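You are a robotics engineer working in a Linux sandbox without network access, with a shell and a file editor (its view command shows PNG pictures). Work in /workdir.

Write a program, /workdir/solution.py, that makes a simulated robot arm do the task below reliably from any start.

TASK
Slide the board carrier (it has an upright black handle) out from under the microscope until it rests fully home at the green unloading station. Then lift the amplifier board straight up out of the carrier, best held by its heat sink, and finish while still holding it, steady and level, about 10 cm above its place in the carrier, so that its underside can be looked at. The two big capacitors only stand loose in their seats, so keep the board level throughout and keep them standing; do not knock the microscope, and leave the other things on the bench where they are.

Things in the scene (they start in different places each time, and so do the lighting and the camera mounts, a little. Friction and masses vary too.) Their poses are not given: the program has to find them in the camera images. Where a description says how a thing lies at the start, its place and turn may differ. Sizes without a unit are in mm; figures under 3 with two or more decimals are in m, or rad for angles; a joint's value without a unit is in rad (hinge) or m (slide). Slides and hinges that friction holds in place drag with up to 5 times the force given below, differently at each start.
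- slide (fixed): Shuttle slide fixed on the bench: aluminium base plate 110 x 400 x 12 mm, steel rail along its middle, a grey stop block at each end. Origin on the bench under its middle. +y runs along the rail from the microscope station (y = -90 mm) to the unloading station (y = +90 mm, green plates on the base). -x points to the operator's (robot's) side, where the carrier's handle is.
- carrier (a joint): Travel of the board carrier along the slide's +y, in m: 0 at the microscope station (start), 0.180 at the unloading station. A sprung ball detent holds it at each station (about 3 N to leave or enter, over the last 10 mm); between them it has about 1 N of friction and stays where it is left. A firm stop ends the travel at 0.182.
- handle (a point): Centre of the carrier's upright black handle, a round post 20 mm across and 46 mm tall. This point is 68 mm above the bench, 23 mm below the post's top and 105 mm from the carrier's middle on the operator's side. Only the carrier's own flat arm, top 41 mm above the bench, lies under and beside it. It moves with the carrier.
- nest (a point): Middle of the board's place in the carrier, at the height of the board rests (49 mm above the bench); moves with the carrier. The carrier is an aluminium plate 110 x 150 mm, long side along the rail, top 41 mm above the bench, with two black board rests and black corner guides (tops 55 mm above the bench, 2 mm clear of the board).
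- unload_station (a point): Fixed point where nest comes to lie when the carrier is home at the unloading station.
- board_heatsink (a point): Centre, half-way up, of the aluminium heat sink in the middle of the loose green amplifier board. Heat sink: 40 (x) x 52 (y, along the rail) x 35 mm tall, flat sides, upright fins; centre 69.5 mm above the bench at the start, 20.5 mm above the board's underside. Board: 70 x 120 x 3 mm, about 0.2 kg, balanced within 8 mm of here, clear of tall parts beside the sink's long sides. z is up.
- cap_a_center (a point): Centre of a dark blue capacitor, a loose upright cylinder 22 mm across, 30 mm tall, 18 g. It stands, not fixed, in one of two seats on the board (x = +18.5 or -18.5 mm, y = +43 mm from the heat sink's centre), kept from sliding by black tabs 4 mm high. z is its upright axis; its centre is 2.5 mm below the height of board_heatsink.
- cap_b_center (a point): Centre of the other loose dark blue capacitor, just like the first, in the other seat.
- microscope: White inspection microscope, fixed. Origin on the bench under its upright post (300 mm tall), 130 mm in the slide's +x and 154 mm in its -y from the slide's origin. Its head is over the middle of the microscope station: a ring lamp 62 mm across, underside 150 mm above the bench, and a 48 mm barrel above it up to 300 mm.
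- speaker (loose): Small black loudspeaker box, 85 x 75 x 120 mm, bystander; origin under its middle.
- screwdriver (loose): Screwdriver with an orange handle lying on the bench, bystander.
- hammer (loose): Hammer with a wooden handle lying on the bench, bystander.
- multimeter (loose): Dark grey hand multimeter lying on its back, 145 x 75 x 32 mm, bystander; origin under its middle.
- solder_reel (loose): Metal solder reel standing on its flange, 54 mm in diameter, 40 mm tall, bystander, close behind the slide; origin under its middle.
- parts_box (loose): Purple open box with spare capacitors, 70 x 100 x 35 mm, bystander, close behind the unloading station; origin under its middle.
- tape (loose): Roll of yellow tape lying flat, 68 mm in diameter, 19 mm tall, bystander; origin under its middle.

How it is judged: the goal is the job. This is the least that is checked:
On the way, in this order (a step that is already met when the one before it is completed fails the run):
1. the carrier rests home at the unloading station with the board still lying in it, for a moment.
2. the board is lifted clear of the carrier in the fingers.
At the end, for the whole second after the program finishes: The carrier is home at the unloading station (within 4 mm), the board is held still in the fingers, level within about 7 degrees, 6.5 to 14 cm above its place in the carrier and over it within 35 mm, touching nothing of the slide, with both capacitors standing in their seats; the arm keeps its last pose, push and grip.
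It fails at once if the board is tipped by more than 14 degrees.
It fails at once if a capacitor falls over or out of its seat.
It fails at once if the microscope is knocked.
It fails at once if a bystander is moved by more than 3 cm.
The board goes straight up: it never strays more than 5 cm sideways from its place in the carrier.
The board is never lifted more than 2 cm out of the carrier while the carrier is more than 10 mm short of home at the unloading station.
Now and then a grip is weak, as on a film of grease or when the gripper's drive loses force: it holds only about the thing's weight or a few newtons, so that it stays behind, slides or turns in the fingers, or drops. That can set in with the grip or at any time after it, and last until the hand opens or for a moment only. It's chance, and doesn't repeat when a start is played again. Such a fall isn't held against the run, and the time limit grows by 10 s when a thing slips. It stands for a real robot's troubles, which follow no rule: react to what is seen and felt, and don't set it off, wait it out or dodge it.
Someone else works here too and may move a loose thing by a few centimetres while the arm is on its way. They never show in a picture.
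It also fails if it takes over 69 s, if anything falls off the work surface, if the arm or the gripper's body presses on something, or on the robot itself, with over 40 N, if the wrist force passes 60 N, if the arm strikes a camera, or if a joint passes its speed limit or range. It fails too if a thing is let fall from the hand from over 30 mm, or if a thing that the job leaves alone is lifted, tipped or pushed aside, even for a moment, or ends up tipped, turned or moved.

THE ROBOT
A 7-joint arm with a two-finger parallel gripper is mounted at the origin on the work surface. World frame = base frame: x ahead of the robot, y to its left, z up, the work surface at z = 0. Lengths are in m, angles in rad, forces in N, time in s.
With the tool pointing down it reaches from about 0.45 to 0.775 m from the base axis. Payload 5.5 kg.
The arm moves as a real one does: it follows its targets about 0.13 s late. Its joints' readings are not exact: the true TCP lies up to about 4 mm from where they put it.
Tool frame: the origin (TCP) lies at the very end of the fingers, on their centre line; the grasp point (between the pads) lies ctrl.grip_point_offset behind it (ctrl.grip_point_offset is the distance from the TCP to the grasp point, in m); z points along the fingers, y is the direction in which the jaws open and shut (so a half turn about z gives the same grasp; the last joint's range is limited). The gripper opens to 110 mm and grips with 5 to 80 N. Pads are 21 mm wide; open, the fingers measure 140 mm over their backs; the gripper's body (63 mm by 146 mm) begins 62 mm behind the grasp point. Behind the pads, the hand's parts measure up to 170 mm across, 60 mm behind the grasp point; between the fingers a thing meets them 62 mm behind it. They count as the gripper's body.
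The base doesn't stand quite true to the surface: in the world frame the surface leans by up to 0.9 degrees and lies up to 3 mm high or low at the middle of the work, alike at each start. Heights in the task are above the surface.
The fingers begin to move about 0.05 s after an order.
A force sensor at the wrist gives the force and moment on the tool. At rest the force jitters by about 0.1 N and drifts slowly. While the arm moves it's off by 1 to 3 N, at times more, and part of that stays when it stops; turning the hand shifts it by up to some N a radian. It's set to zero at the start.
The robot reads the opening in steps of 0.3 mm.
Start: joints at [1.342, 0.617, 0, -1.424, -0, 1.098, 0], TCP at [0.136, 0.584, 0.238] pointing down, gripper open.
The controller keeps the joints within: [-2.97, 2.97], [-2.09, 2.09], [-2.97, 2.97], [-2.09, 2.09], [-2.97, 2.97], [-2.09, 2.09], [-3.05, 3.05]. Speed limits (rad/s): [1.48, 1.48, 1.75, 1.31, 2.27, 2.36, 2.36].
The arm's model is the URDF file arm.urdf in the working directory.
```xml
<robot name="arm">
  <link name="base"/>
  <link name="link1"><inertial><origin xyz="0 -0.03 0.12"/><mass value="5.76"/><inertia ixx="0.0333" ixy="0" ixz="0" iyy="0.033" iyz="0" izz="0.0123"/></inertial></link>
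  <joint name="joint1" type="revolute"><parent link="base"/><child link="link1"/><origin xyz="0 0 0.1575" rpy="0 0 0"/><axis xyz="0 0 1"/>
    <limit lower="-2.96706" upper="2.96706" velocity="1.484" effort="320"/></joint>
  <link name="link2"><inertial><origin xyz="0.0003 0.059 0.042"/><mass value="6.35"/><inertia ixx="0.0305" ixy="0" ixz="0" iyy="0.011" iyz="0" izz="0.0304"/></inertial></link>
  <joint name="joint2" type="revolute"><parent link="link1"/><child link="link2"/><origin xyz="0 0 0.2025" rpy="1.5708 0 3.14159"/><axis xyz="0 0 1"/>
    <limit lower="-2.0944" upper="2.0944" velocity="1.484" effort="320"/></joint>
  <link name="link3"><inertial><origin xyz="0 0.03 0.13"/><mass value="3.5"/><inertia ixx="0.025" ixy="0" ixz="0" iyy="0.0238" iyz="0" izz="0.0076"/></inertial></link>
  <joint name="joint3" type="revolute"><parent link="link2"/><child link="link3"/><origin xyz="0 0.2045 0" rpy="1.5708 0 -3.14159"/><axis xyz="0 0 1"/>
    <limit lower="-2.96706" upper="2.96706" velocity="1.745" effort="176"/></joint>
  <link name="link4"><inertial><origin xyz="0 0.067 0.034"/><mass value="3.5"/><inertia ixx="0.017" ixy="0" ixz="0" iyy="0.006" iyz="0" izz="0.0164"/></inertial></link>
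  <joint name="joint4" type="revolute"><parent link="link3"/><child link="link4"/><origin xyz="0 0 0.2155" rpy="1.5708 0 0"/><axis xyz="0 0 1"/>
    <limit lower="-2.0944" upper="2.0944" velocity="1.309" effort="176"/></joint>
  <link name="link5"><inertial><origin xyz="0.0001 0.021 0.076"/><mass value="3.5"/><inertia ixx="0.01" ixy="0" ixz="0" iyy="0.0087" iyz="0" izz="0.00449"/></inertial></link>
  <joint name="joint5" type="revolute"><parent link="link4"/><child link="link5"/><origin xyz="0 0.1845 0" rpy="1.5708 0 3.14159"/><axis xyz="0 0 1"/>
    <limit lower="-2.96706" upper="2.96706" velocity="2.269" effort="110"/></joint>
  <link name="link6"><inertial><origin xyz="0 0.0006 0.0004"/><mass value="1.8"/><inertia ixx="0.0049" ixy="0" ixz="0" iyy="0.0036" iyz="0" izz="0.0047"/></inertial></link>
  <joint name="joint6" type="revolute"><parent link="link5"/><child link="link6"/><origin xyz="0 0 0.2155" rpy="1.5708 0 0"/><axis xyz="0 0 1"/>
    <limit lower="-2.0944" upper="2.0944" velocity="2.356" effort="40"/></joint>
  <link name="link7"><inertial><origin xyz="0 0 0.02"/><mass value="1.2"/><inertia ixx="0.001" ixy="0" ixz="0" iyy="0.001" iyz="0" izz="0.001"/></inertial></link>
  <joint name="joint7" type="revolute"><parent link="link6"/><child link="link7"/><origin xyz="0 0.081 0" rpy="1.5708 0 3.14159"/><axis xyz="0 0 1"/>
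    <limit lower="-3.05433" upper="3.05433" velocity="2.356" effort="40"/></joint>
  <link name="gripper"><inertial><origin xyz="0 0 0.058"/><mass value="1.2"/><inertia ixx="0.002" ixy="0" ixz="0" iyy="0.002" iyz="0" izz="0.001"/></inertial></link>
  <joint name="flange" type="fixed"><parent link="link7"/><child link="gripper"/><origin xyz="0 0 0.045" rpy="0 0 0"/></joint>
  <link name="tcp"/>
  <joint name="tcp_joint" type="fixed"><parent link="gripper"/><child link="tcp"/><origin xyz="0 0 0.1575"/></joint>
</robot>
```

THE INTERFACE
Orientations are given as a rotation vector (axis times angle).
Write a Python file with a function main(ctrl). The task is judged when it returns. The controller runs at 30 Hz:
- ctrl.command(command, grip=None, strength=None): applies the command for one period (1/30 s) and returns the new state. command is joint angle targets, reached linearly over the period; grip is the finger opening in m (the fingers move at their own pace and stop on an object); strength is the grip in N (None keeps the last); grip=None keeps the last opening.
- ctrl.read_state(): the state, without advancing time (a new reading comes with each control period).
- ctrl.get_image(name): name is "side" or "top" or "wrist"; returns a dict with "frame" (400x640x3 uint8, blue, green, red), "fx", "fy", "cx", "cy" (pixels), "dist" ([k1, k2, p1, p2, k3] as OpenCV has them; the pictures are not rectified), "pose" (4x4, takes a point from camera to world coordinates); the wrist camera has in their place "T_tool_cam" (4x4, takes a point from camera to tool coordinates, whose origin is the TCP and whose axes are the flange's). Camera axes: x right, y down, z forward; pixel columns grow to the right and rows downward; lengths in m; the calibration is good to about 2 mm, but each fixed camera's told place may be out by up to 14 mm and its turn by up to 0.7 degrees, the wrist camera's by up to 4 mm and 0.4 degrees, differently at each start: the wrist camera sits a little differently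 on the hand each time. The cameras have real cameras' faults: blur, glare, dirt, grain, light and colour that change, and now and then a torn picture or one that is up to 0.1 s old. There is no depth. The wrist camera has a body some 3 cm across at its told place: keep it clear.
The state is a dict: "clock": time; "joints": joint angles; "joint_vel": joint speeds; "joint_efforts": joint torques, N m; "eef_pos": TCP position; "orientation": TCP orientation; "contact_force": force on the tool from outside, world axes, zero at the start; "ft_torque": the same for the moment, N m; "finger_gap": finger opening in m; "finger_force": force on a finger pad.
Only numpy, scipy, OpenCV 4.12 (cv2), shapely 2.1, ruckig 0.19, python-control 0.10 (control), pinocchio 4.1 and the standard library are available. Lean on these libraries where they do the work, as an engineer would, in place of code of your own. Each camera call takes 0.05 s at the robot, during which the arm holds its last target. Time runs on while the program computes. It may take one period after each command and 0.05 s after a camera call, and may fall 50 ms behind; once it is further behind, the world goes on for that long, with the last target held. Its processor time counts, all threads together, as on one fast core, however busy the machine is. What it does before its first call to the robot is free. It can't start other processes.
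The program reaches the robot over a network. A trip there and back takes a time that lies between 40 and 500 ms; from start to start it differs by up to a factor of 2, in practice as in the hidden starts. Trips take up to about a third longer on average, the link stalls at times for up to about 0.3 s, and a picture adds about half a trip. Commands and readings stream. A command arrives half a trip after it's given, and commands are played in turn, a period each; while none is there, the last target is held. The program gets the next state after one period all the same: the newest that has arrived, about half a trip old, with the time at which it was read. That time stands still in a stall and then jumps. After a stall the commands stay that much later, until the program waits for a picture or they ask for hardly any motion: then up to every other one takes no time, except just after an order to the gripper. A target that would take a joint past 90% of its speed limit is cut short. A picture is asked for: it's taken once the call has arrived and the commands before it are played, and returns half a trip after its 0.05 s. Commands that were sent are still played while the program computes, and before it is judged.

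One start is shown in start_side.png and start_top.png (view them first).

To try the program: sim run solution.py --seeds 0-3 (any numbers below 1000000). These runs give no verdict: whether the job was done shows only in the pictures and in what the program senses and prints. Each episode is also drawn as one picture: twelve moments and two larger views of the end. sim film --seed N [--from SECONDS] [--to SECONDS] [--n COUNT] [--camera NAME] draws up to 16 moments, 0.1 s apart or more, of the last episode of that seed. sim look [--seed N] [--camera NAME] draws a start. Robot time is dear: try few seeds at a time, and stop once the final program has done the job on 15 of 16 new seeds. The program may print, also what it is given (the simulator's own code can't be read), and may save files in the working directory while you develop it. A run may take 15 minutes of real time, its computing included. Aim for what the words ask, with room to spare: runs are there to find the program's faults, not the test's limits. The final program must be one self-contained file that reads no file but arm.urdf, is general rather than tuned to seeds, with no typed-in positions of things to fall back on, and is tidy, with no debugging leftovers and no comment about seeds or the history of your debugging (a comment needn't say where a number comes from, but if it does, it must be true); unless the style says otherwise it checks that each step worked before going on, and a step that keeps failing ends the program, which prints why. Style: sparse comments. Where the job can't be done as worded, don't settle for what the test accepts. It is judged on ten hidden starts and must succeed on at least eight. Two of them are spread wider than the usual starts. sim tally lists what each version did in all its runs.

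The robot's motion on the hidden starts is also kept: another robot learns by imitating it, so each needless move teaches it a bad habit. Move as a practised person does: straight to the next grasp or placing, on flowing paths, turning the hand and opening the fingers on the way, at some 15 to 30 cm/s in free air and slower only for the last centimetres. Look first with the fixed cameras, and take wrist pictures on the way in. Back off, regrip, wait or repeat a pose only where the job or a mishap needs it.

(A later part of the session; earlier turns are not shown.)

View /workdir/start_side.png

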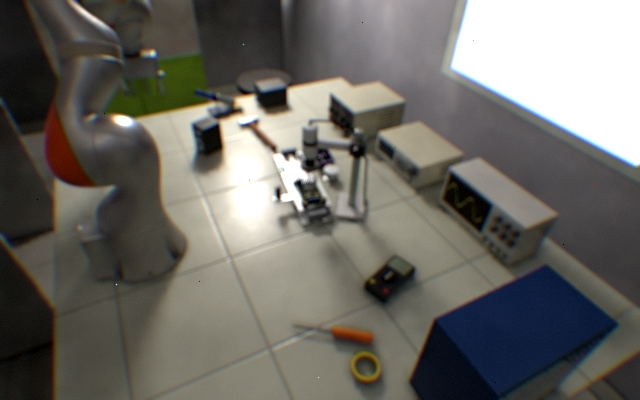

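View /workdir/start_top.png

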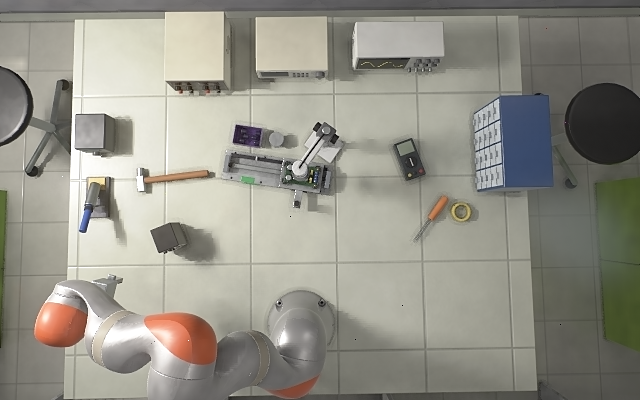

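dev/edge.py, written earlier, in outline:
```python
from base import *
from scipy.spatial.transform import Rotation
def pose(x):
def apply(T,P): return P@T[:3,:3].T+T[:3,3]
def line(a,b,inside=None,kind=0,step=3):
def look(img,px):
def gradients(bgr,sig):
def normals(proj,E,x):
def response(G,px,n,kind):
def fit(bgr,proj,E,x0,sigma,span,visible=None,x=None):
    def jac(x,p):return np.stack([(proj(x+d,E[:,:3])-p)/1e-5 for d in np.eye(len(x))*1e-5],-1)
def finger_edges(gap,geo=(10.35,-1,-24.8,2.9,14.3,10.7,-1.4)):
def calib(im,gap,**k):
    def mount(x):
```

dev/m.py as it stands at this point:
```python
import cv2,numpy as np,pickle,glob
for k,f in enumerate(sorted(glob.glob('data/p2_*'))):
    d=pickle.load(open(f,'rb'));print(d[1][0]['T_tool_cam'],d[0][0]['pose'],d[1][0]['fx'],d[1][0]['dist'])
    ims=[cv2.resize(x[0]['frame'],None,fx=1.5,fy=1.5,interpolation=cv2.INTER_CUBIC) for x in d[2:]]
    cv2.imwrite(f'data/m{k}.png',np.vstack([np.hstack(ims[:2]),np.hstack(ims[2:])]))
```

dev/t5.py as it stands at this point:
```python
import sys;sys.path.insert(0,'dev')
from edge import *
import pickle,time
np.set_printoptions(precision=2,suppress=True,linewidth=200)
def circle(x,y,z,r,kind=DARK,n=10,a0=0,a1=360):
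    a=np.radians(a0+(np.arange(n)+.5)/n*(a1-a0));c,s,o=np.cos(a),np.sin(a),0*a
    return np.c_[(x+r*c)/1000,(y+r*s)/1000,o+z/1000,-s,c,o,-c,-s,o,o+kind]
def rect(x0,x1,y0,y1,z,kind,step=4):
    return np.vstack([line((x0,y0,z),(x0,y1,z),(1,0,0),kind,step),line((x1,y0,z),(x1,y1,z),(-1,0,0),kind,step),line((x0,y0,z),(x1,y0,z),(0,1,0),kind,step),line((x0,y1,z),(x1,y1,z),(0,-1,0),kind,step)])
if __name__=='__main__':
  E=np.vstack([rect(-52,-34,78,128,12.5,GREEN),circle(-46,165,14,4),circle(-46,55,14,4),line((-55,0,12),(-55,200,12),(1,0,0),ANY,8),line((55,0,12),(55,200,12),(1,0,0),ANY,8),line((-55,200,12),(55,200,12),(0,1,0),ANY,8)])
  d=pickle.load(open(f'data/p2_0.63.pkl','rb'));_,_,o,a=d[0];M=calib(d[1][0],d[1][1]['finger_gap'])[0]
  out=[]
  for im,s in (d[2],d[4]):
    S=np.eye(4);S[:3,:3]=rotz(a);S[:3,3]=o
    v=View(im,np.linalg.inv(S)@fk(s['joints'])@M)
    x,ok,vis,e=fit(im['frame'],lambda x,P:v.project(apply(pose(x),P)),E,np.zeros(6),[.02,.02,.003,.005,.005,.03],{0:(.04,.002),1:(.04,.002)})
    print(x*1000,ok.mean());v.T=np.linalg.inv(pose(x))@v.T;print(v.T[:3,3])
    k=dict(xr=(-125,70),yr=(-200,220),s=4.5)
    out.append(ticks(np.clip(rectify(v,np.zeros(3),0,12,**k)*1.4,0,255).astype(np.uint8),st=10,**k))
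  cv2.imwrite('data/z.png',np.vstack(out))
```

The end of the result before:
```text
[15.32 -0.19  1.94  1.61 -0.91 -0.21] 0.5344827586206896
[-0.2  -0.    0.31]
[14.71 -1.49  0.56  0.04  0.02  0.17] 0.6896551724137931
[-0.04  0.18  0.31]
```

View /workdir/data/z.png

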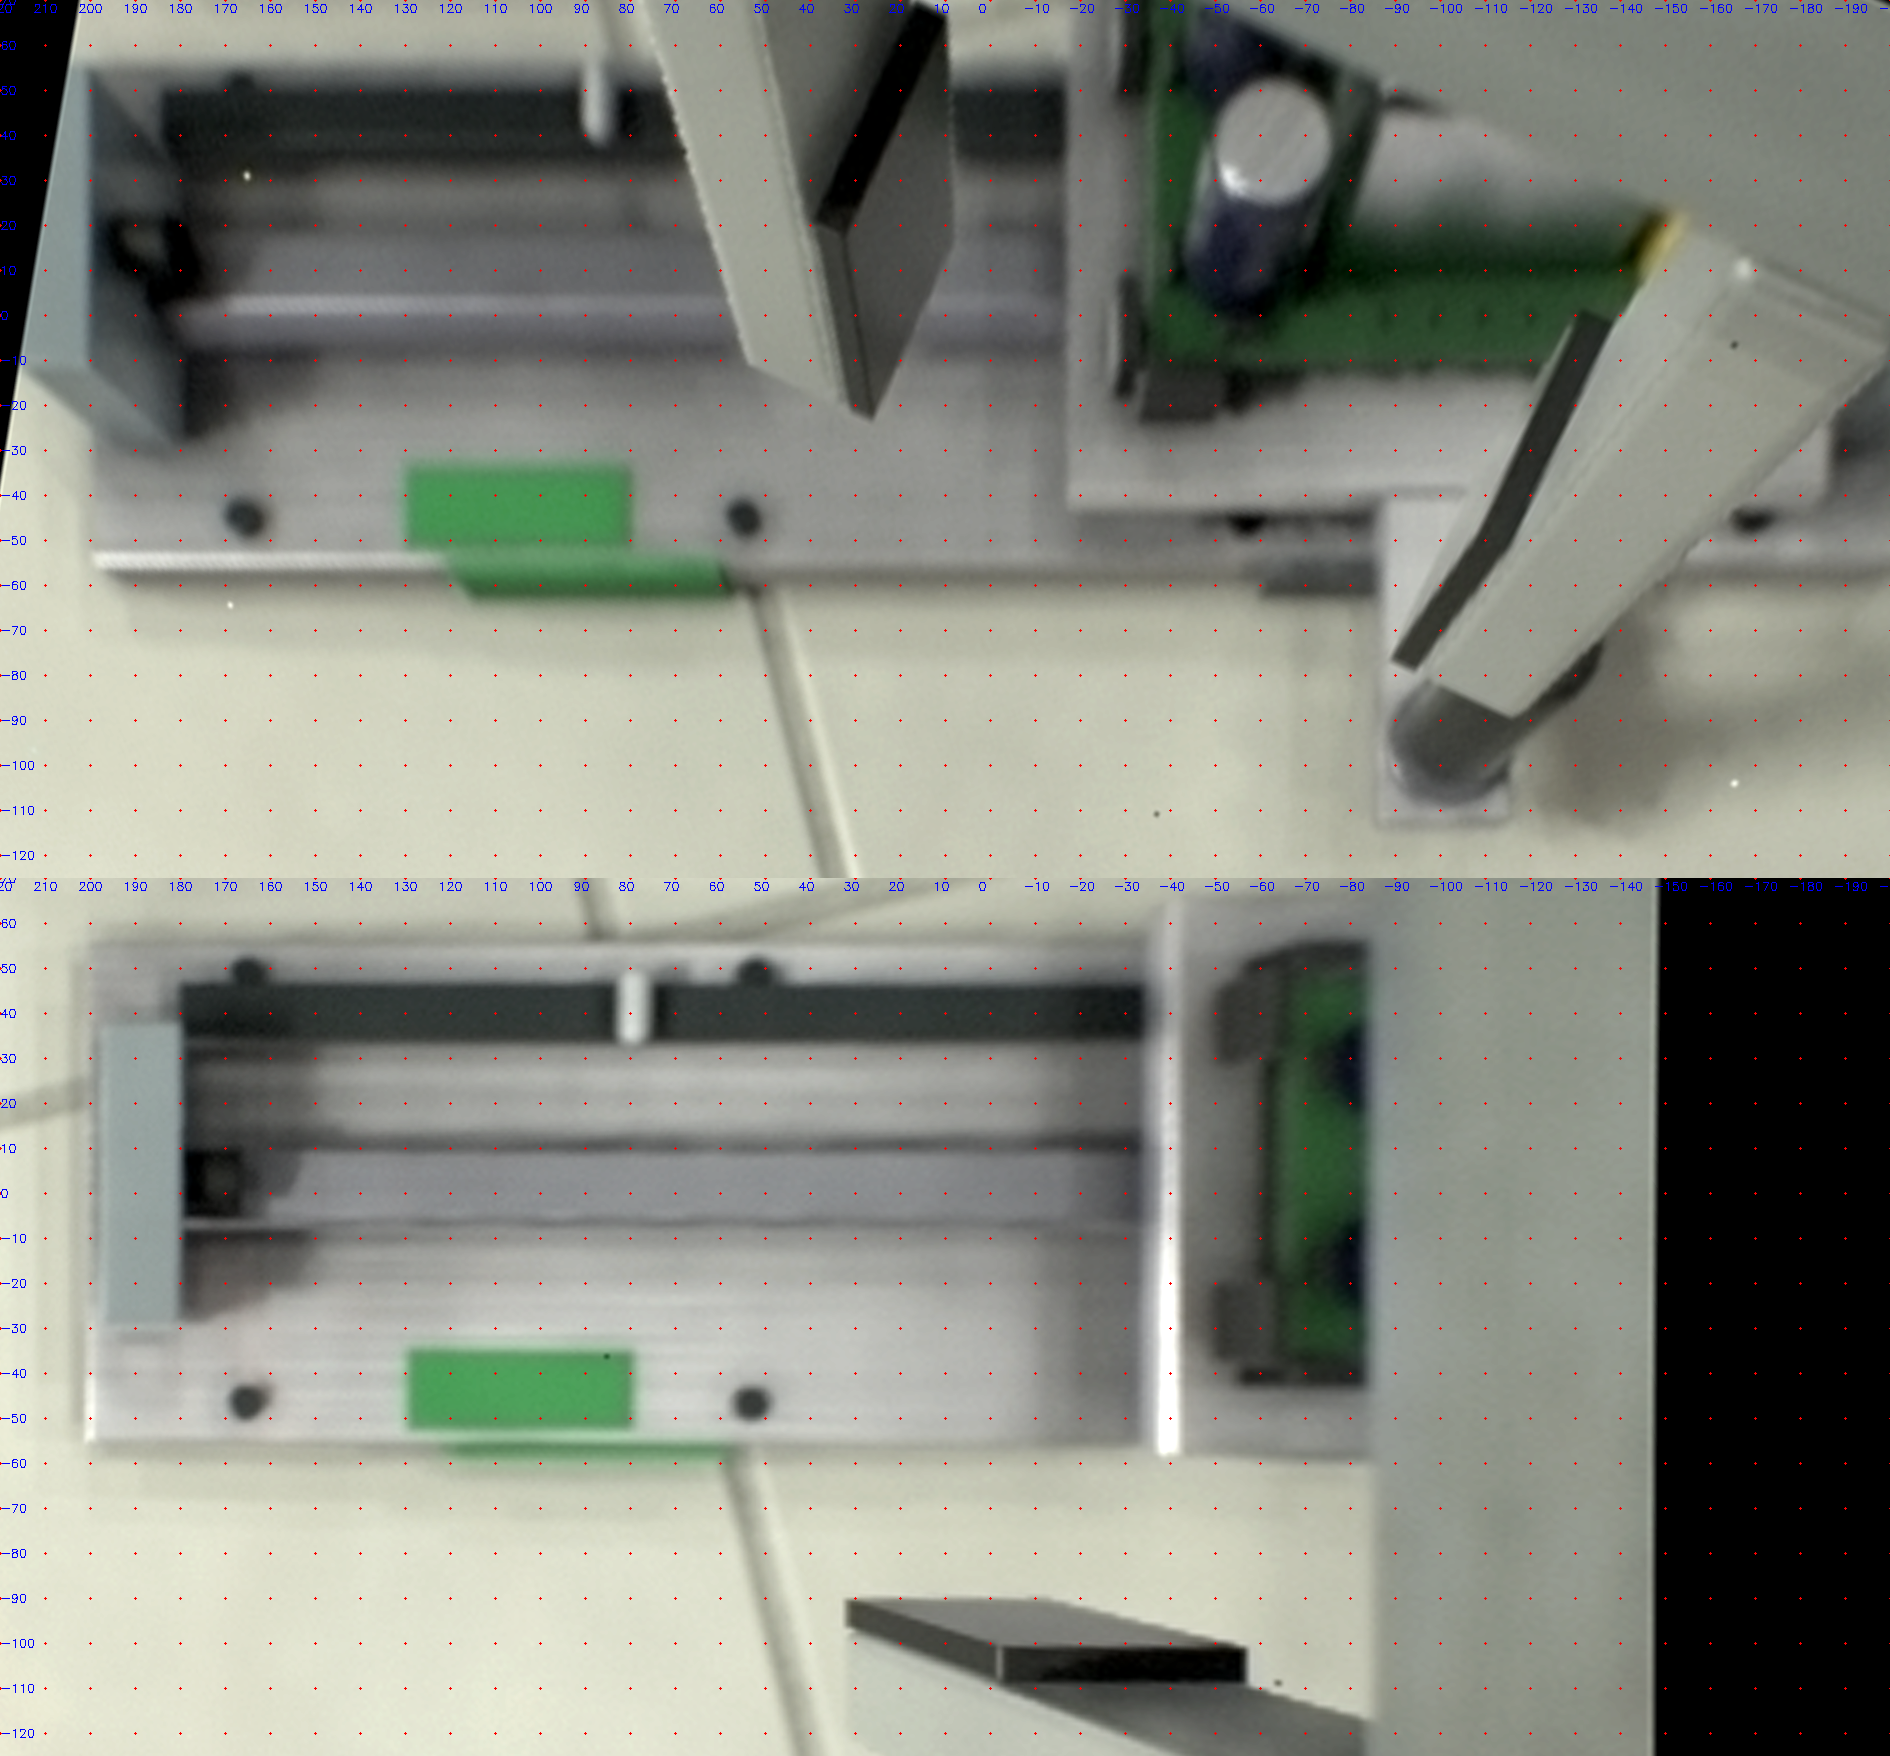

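```bash
cd /workdir; (cat dev/base.py; tail -n +2 dev/edge.py; sed -n '/^def circle/,/^if __name/p' dev/t5.py | head -n -1; cat <<'E'
import pickle,time
def main(ctrl):
    np.set_printoptions(precision=4, suppress=True)
    im=ctrl.get_image('top');sc,o,a=rough(View(im,im['pose']));print(sc,o,a)
    out=[(im,ctrl.read_state(),o,a)];log=[]
    out.append((ctrl.get_image('wrist'),ctrl.read_state()));M=calib(out[1][0],out[1][1]['finger_gap'])[0]
    S=np.eye(4);S[:3,:3]=rotz(a);S[:3,3]=o
    q=np.array(ctrl.read_state()['joints']);T=fk(q)
    cur=np.r_[T[:3,3],np.arctan2(T[1,0],T[0,0]),0]
    def cmd(g=None,st=None):
        s=ctrl.command(q,g,st);log.append((dict(s),q.copy()));return s
    def go(p,yaw,sw,dur,grip=None,lim=25,lin=False):
        nonlocal q,cur
        tgt=np.r_[apply(S,np.array(p)/1000),np.arctan2(S[1,0],S[0,0])+np.radians(yaw),sw]
        n=int(dur*30);c0=cur
        for i in range(1,n+1):
            u=i/n;u=u if lin else u**3*(10-15*u+6*u*u);cur=c0+(tgt-c0)*u
            q=ik(cur[:3],down(cur[3]),q,cur[4]);s=cmd(grip)
            if np.linalg.norm(s['contact_force'])>lim:print('force stop',p);break
    def wait(n,g=None,st=None):
        for i in range(n):cmd(g,st)
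    def snap():
        wait(6);im=ctrl.get_image('wrist');s=ctrl.read_state();out.append((im,s));return im,s
    go((-110,-45,160),-20,.3,3.2)
    im,s=snap()
    E=np.vstack([rect(-53,-35,80,130,12.6,GREEN),circle(-47,165,14,4),circle(-47,55,14,4),line((-55,-200,12),(-55,200,12),(1,0,0),ANY,8),line((33,0,12),(33,175,12),(1,0,0),DARK,8),circle(-105,-90,91,10),line((-35,-130,52),(-35,-50,52),(1,0,0),GREEN)])
    v=View(im,np.linalg.inv(S)@fk(s['joints'])@M)
    x,ok,vis,e=fit(im['frame'],lambda x,P:v.project(apply(pose(x),P)),E,np.zeros(6),[.02,.02,.003,.005,.005,.03],{0:(.04,.002),1:(.04,.002)})
    S=S@pose(x);print(x,ok.mean())
    go((-105,-90,110),-20,.3,.8,.05);snap()
    go((-105,-90,62),-20,.3,.8);wait(4);wait(25,0,15);snap()
    go((-105,84,62),-20,.3,2.0)
    go((-105,95,62),-20,.3,2.0,lin=True);wait(10)
    snap();wait(15,.05)
    go((-105,90,125),-20,.3,.8)
    go((0,90,140),-90,0,1.3,.11);snap()
    go((0,90,110),-90,0,.6,.08);snap()
    go((0,90,62),-90,0,1.,.06);snap()
    wait(25,0,40);snap()
    go((0,90,82),-90,0,.6);snap()
    go((0,90,162),-90,0,1.);snap();wait(20)
    pickle.dump((out,log,S,M),open(f'/workdir/data/p3_{o[0]:.2f}.pkl','wb'))
E
) > dev/p3.py; sim run dev/p3.py --seeds 4
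cat > dev/m.py <<'E'
import cv2,numpy as np,pickle,glob,sys
sys.path.insert(0,'dev')
from edge import *
import matplotlib.pyplot as plt
d,log,S,M=pickle.load(open(sys.argv[1],'rb'))
ims=[x[0]['frame'] for x in d[2:]]+[d[1][0]['frame']]*2
cv2.imwrite(f'data/m0.png',np.vstack([np.hstack(ims[i:i+3]) for i in (0,3,6,9)]))
t=np.array([s['clock'] for s,q in log]);Si=np.linalg.inv(S)
P=apply(Si,np.array([s['eef_pos'] for s,q in log]))*1000;C=apply(Si,np.array([fk(q)[:3,3] for s,q in log]))*1000
F=np.array([s['contact_force'] for s,q in log])@S[:3,:3]
f,a=plt.subplots(4,1,figsize=(18,13),sharex=True)
a[0].plot(t,P);a[1].plot(t,np.clip(C-P,-6,6));a[2].plot(t,F);a[3].plot(t,[[s['finger_gap']*1000,s['finger_force']] for s,q in log])
for x in a:x.grid()
plt.xlim(4,t[-1]);plt.tight_layout();plt.savefig('data/z.png')
for i in range(len(t)):
    if 75<P[i,1]<100 and P[i,0]<-100 and P[i,2]<64 and i%2:print(t[i],C[i,1].round(1),P[i].round(1),F[i].round(1),log[i][0]['finger_gap'],round(log[i][0]['finger_force'],1))
E
python3 dev/m.py data/p3_0.63.pkl
```

View /workdir/data/m0.png

View /workdir/data/z.png

```text
seed 4: ran (21.28 s, 0.07 s of it while the program computed)
  peaks (forces smoothed over 0.04 s; joint_speed as a share of its limit): {'wrist_N': 30.03, 'joint_speed': 0.64}
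  printed:
    0.4540973901748657 [0.6341 0.082  0.    ] -0.24822992512240355
    [ 0.0145  0.      0.0014  0.0006 -0.0006  0.0017] 0.546583850931677
    force stop (-105, 84, 62)
    force stop (-105, 95, 62)
seed 4 drawn, picture: /workdir/pics/film_4_4.png
1 run
```

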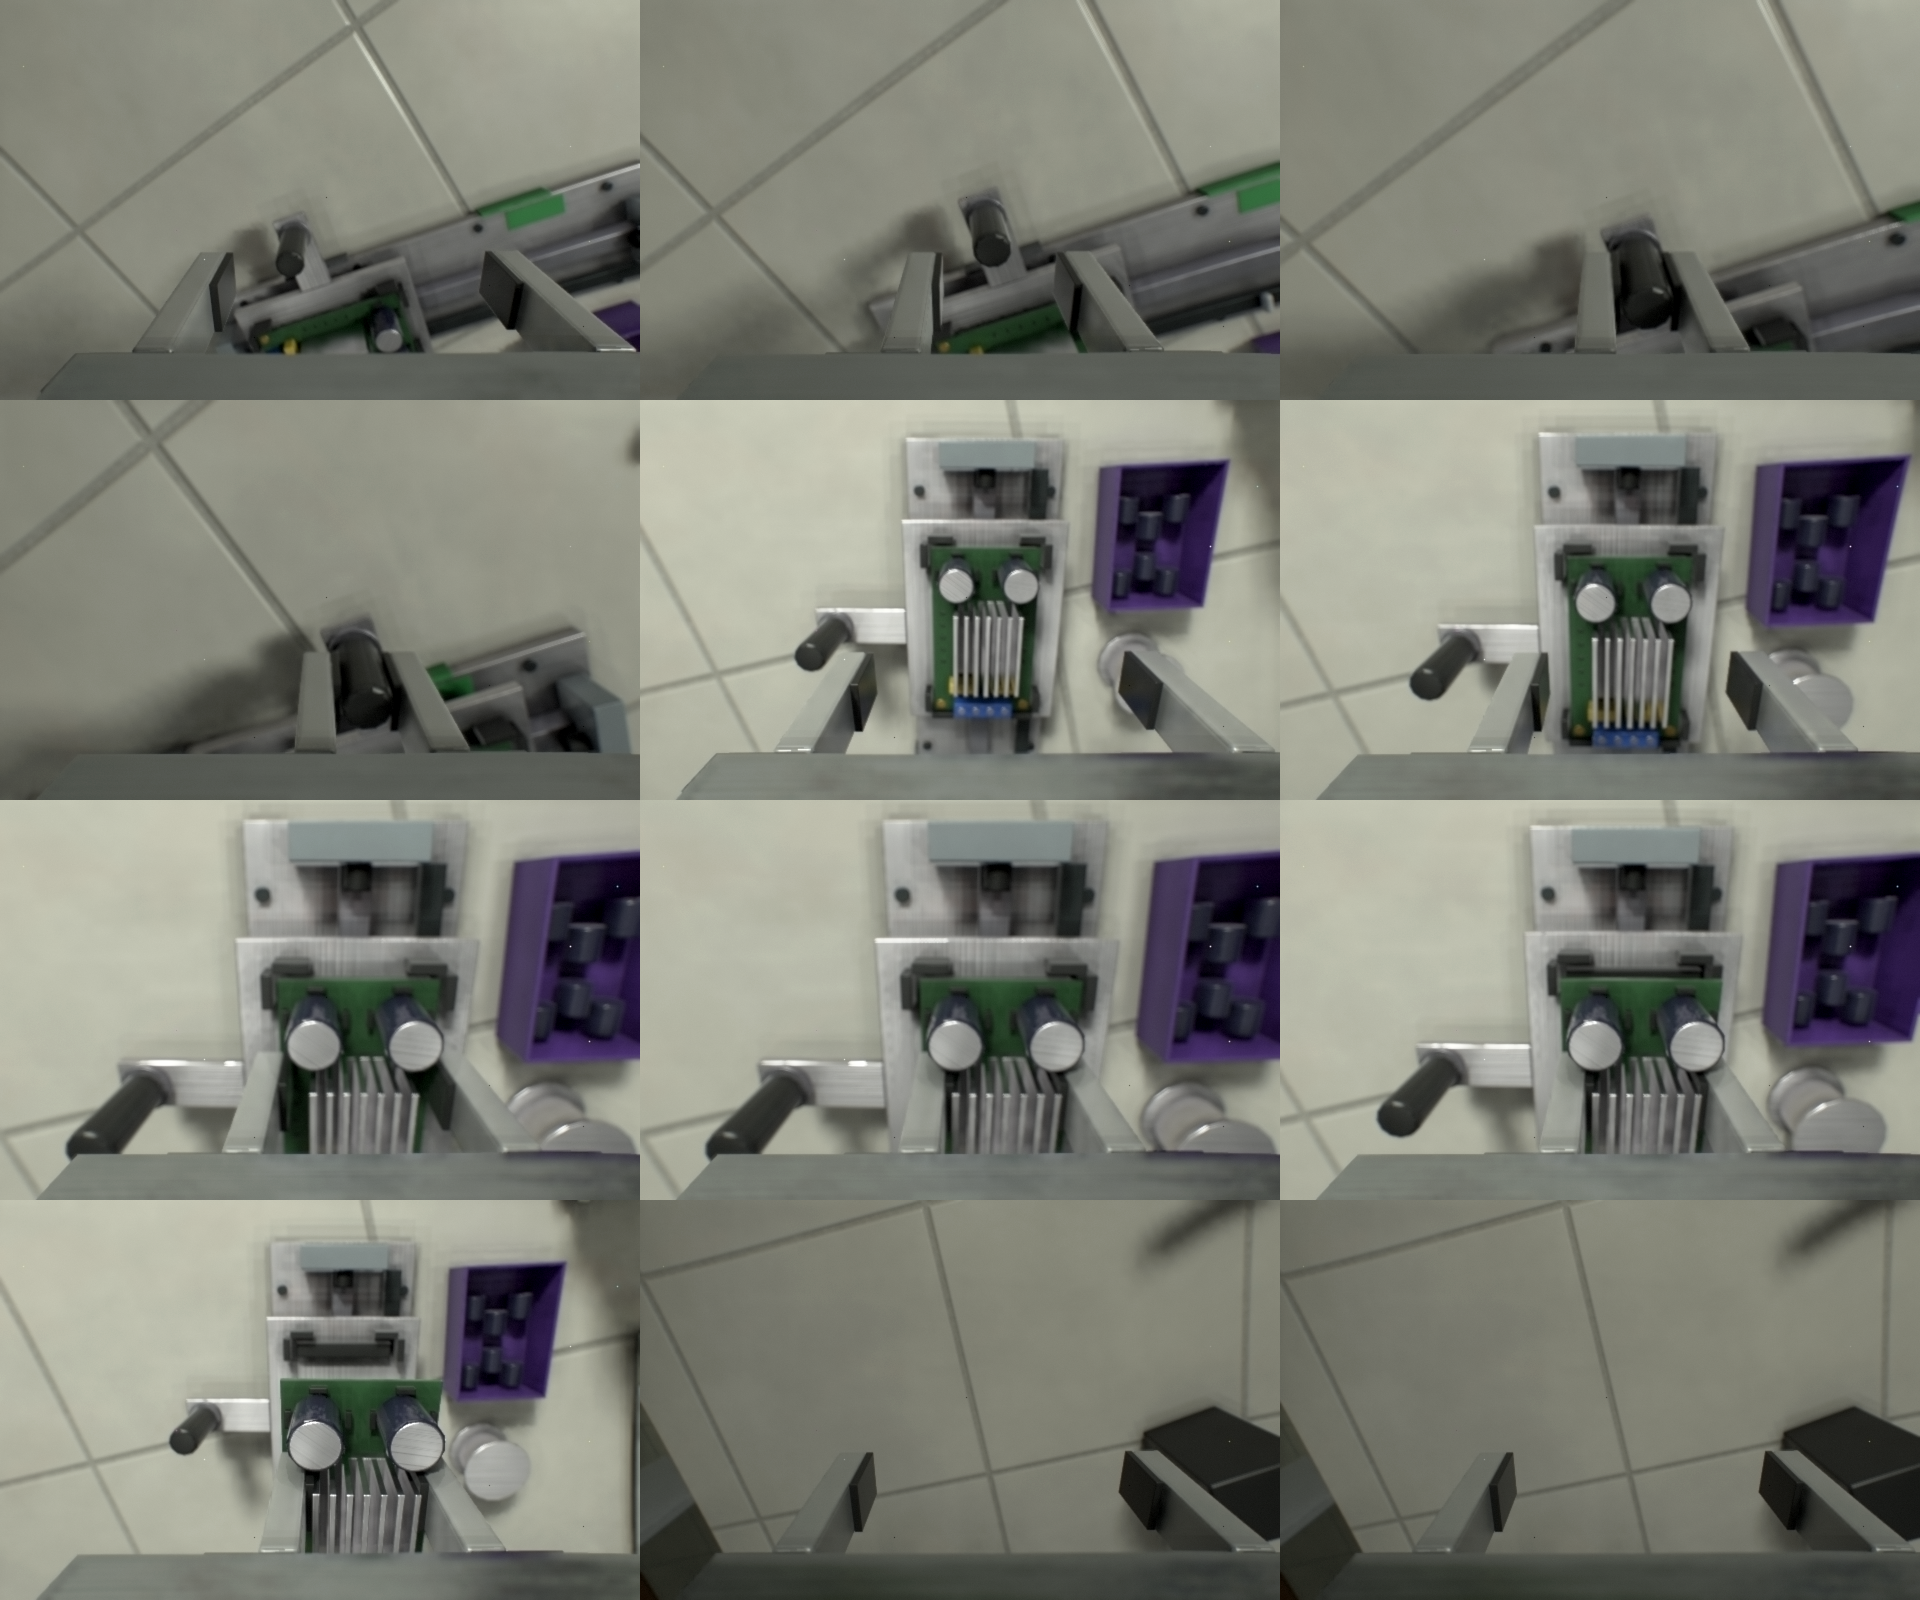

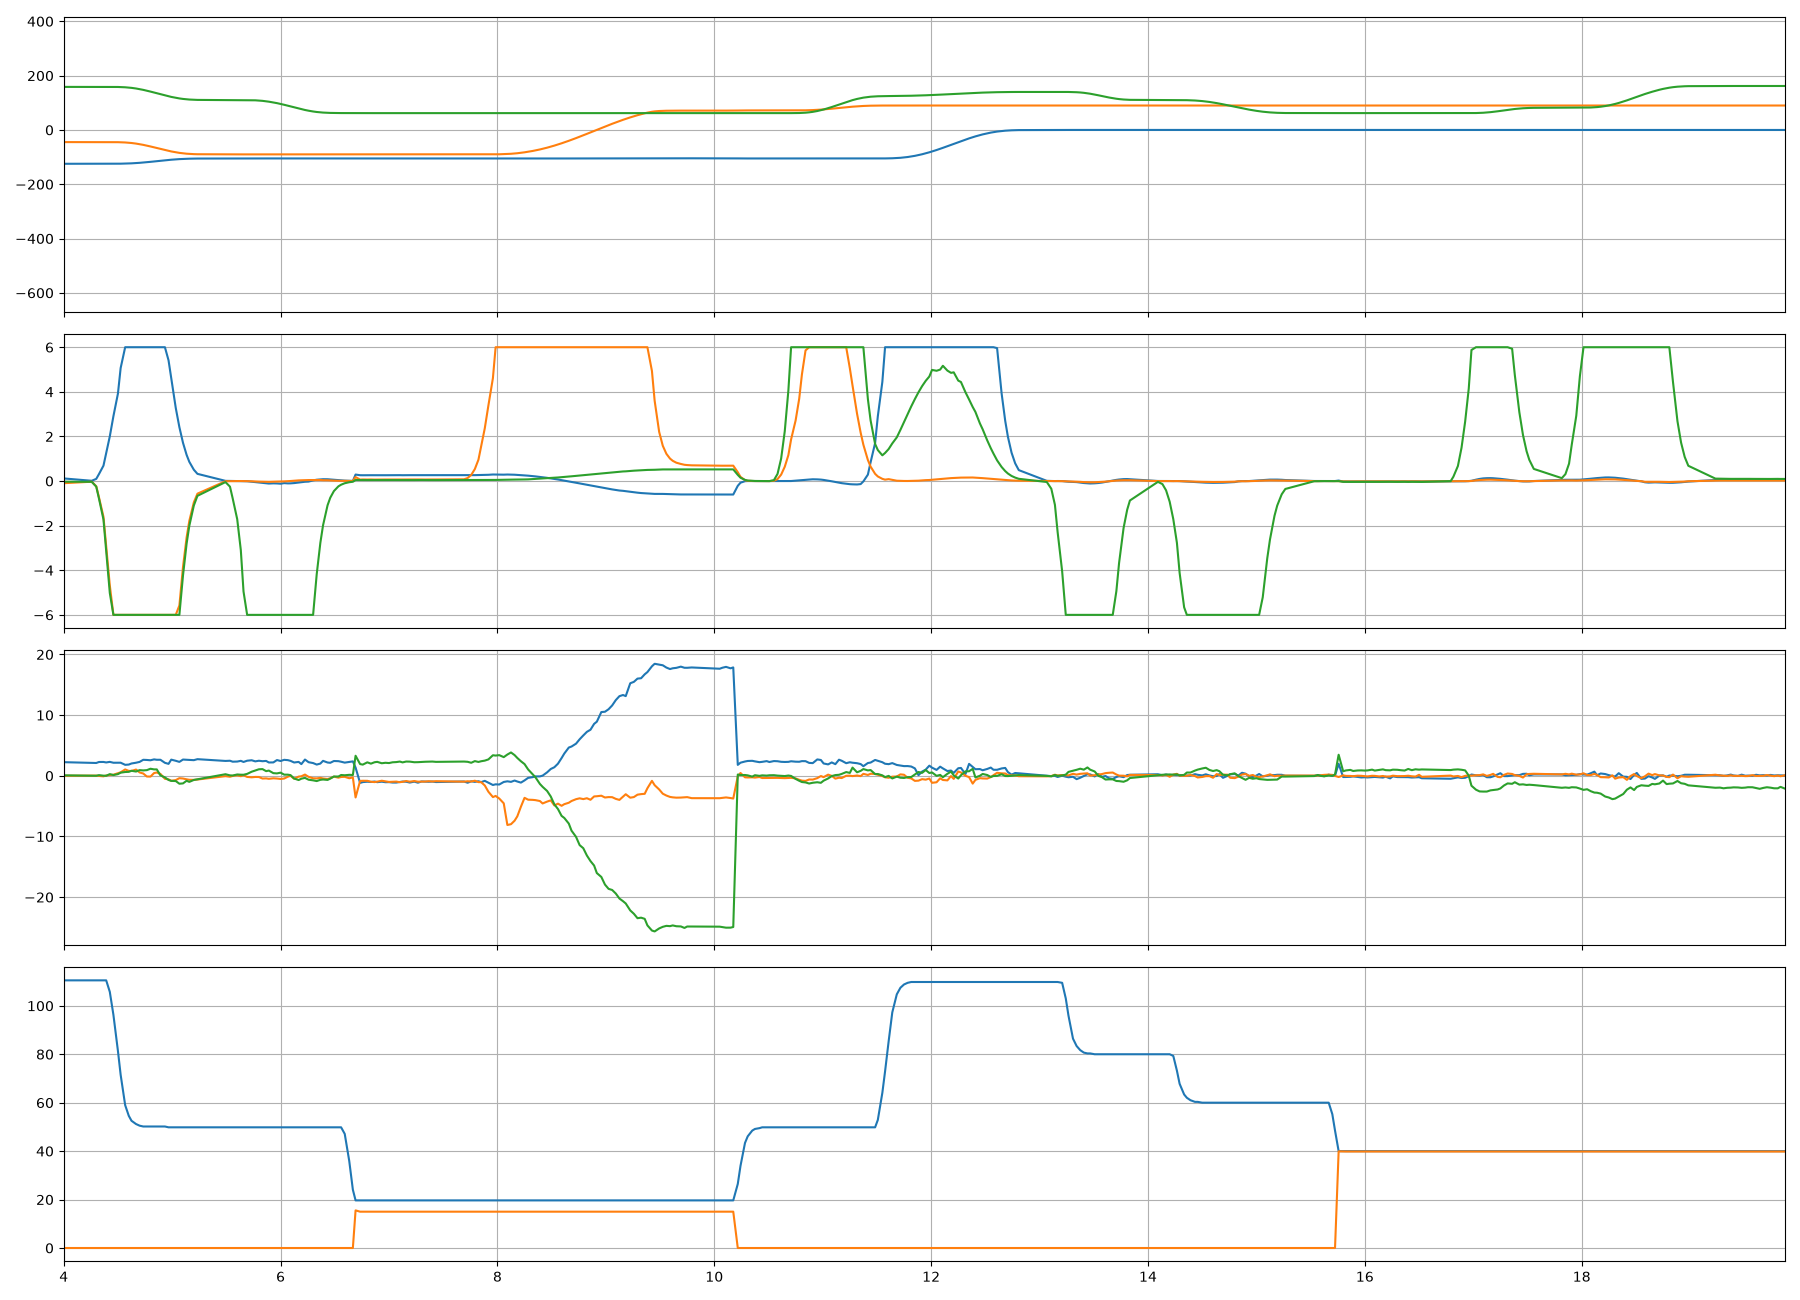

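```bash
cd /workdir; cat > dev/t6.py <<'E'
import sys;sys.path.insert(0,'dev')
from edge import *
from t5 import circle,rect
import pickle,time
np.set_printoptions(precision=2,suppress=True,linewidth=200)
d,log,S,M=pickle.load(open(f'data/p3_0.63.pkl','rb'))
im,s=d[7]
E=np.vstack([line((-35,-35,52),(-35,35,52),(1,0,0),GREEN),line((35,-35,52),(35,35,52),(-1,0,0),GREEN),line((-18,60,52),(18,60,52),(0,-1,0),GREEN),circle(18.5,43,82,10.5,ANY,16),circle(-18.5,43,82,10.5,ANY,16),line((-50,75,41),(50,75,41),(0,1,0),ANY),line((-55,-60,41),(-55,70,41),(1,0,0),ANY)])
S2=S@pose([0,.072,0,0,0,0]);v=View(im,np.linalg.inv(S2)@fk(s['joints'])@M)
x,ok,vis,e=fit(im['frame'],lambda x,P:v.project(apply(pose(x),P)),E,np.zeros(6),[.02,.02,.003,.005,.005,.03],{0:(.01,.001),1:(.01,.001)})
print(x*1000,ok.mean());v.T=np.linalg.inv(pose(x))@v.T;print(v.T[:3,3]*1000)
k=dict(xr=(-125,65),yr=(-90,140),s=4.2);out=[]
for z in (41,52,55,87):
    out.append(ticks(np.clip(rectify(v,np.zeros(3),0,z,**k)*1.3,0,255).astype(np.uint8),st=10,**k))
cv2.imwrite('data/z.png',np.vstack([np.hstack(out[:2]),np.hstack(out[2:])]))
p=v.project(np.c_[np.full(1,0),[0],[.087]]);xs=np.arange(-24,24,.25)
prof=np.mean([sample(im['frame'].mean(2),v.project(np.c_[xs,0*xs+y,0*xs+87]/1000)) for y in range(-15,15)],0);g=np.gradient(prof)
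print([(xs[i],round(g[i])) for i in range(1,len(xs)-1) if abs(g[i])>3 and abs(g[i])>=abs(g[i-1]) and abs(g[i])>abs(g[i+1])])
# handle radius relative to the robot base
im=pickle.load(open('data/probe.pkl','rb'))['top'];ref=cv2.imread('data/top/0.png',0)
b=np.round(View(im,im['pose']).project(np.array([0,0,.02]))).astype(int);print(b)
t=ref[b[1]-42:b[1]-10,b[0]-36:b[0]+36];R=[]
for s in range(60):
    im['frame']=cv2.imread(f'data/top/{s}.png');g=cv2.cvtColor(im['frame'],cv2.COLOR_BGR2GRAY)
    r=cv2.matchTemplate(g[b[1]-82:b[1]+30,b[0]-76:b[0]+76],t,cv2.TM_CCOEFF_NORMED);_,m,_,l=cv2.minMaxLoc(r)
    v=View(im,im['pose']);v.c=v.c+np.array(l)-40;sc,o,a=rough(v);h=o+rotz(a)@[-.105,-.09,0]
    if abs(a)<.5:R.append([o[0],o[1],np.degrees(a),min(np.linalg.norm(h+rotz(a)@[0,t,0]) for t in np.linspace(0,.18,10)),np.degrees(a-np.arctan2(h[1],h[0])),m])
np.set_printoptions(precision=3);print(np.percentile(R,[0,5,50,95,100],axis=0))
E
python3 dev/t6.py
```

View /workdir/data/z.png

View /workdir/pics/film_4_4.png

```text
[-0.31 -0.19  0.26 -0.05 -0.38 -5.69] 0.6024096385542169
[-17.53  99.2  251.4 ]
[(np.float64(-21.25), 16), (np.float64(-18.5), -14), (np.float64(-14.5), 16), (np.float64(-12.25), -15), (np.float64(-8.5), 10), (np.float64(-5.75), -16), (np.float64(-4.25), 8), (np.float64(-1.75), 6), (np.float64(0.5), -12), (np.float64(2.0), 4), (np.float64(4.75), 9), (np.float64(6.75), -7), (np.float64(11.0), 9), (np.float64(13.25), -7), (np.float64(17.5), 10), (np.float64(20.0), -18)]
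[300 326]
[[  0.499  -0.201 -16.966   0.391 -31.788   0.404]
 [  0.517  -0.15  -16.183   0.411 -22.269   0.529]
 [  0.568   0.022  -4.047   0.457  10.683   0.672]
 [  0.617   0.146  15.62    0.513  32.357   0.765]
 [  0.647   0.191  17.097   0.528  42.421   0.795]]
```

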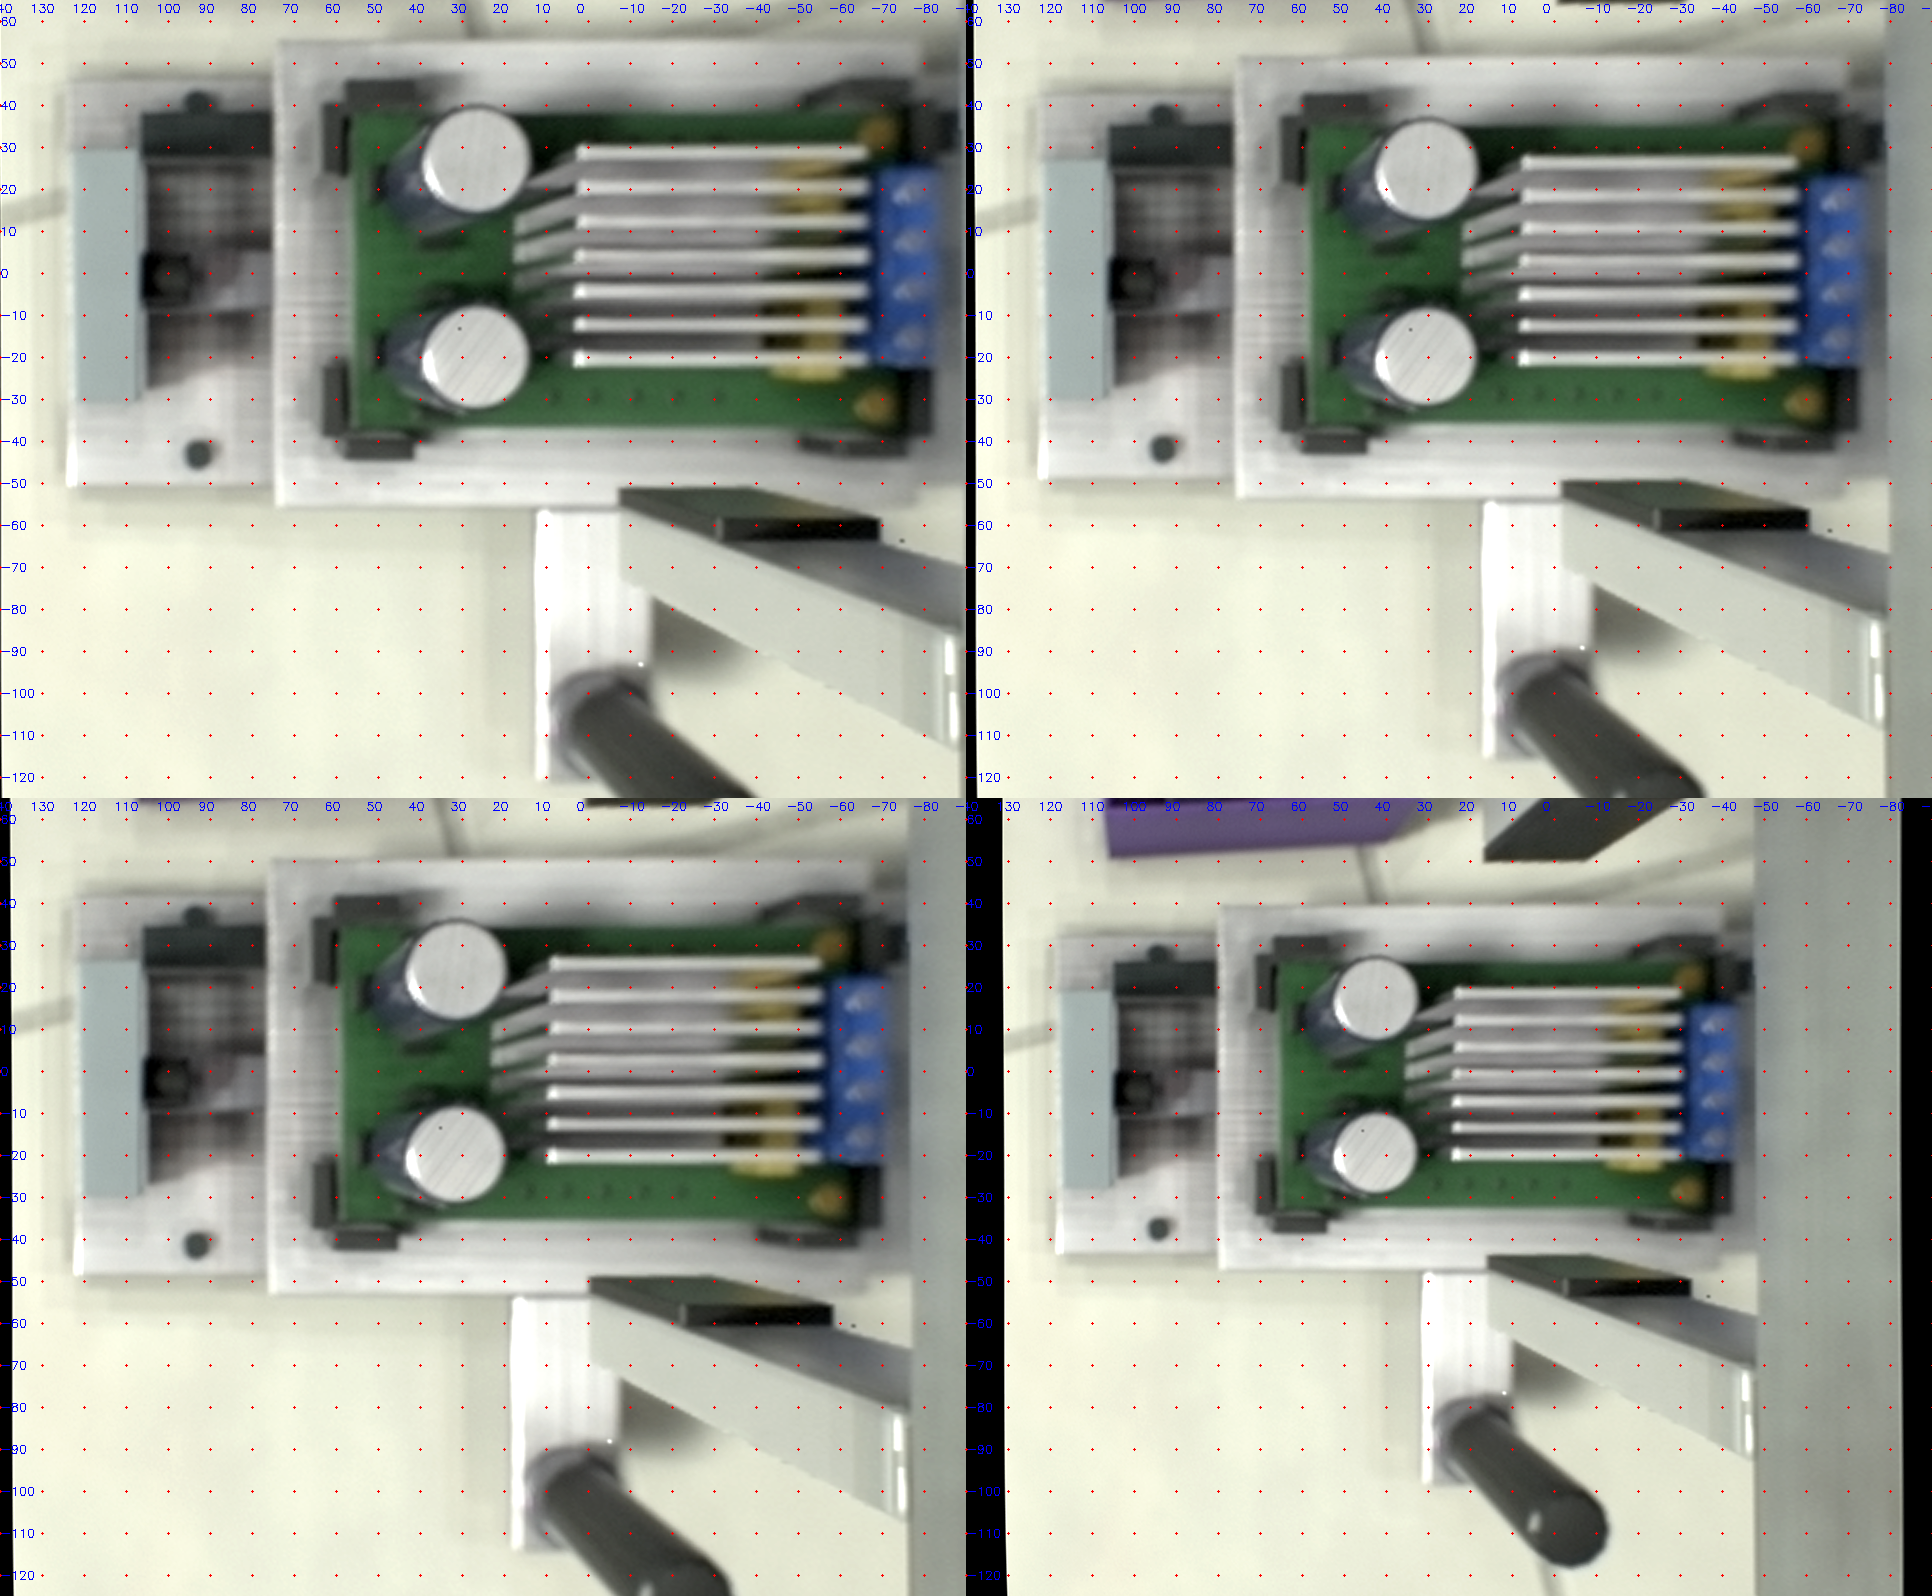

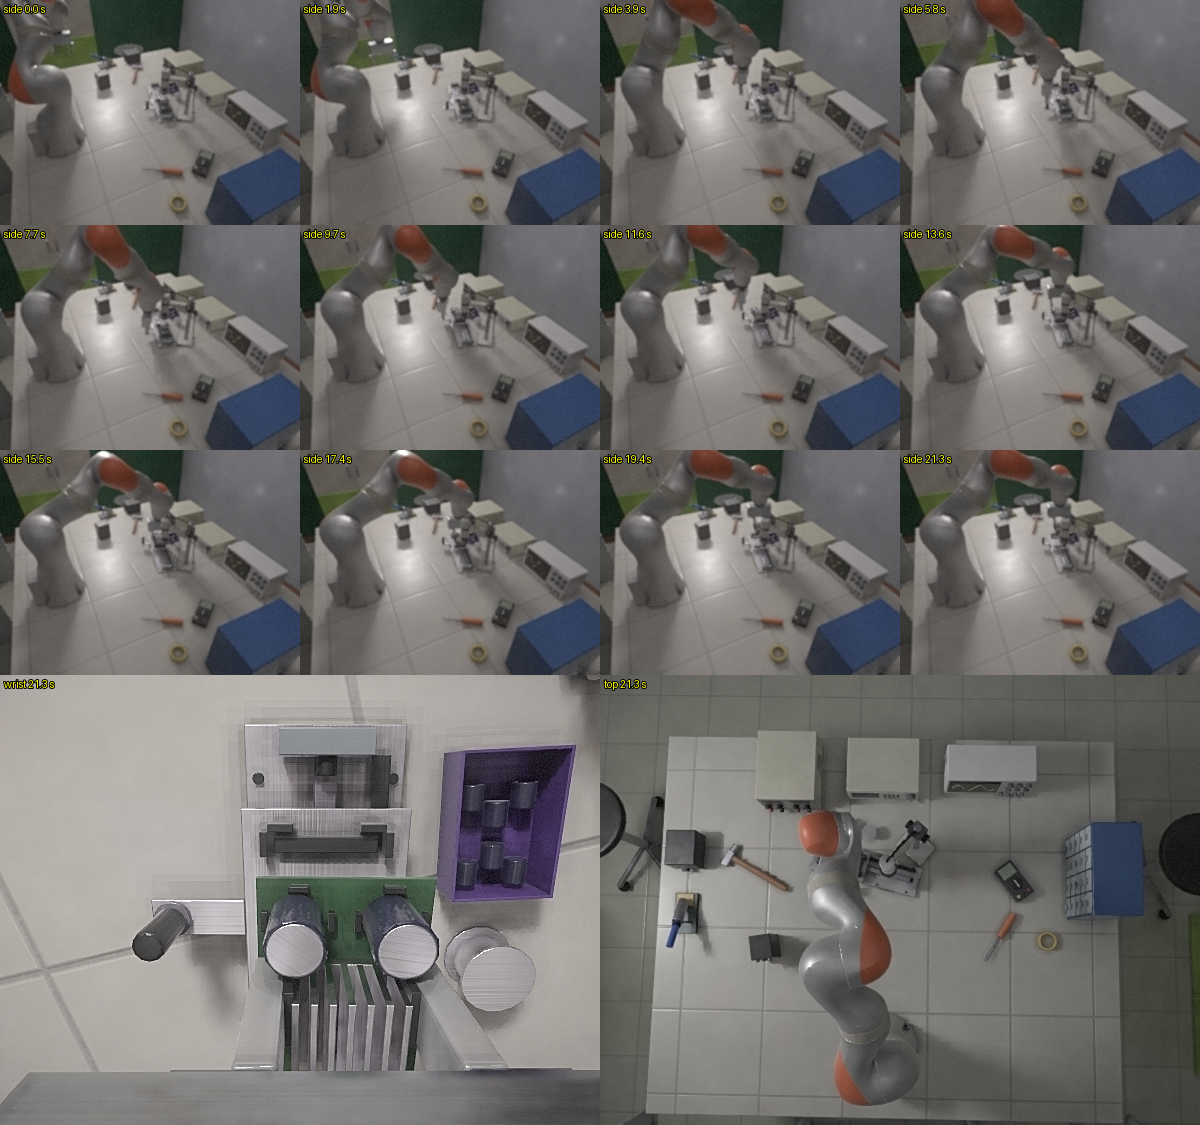

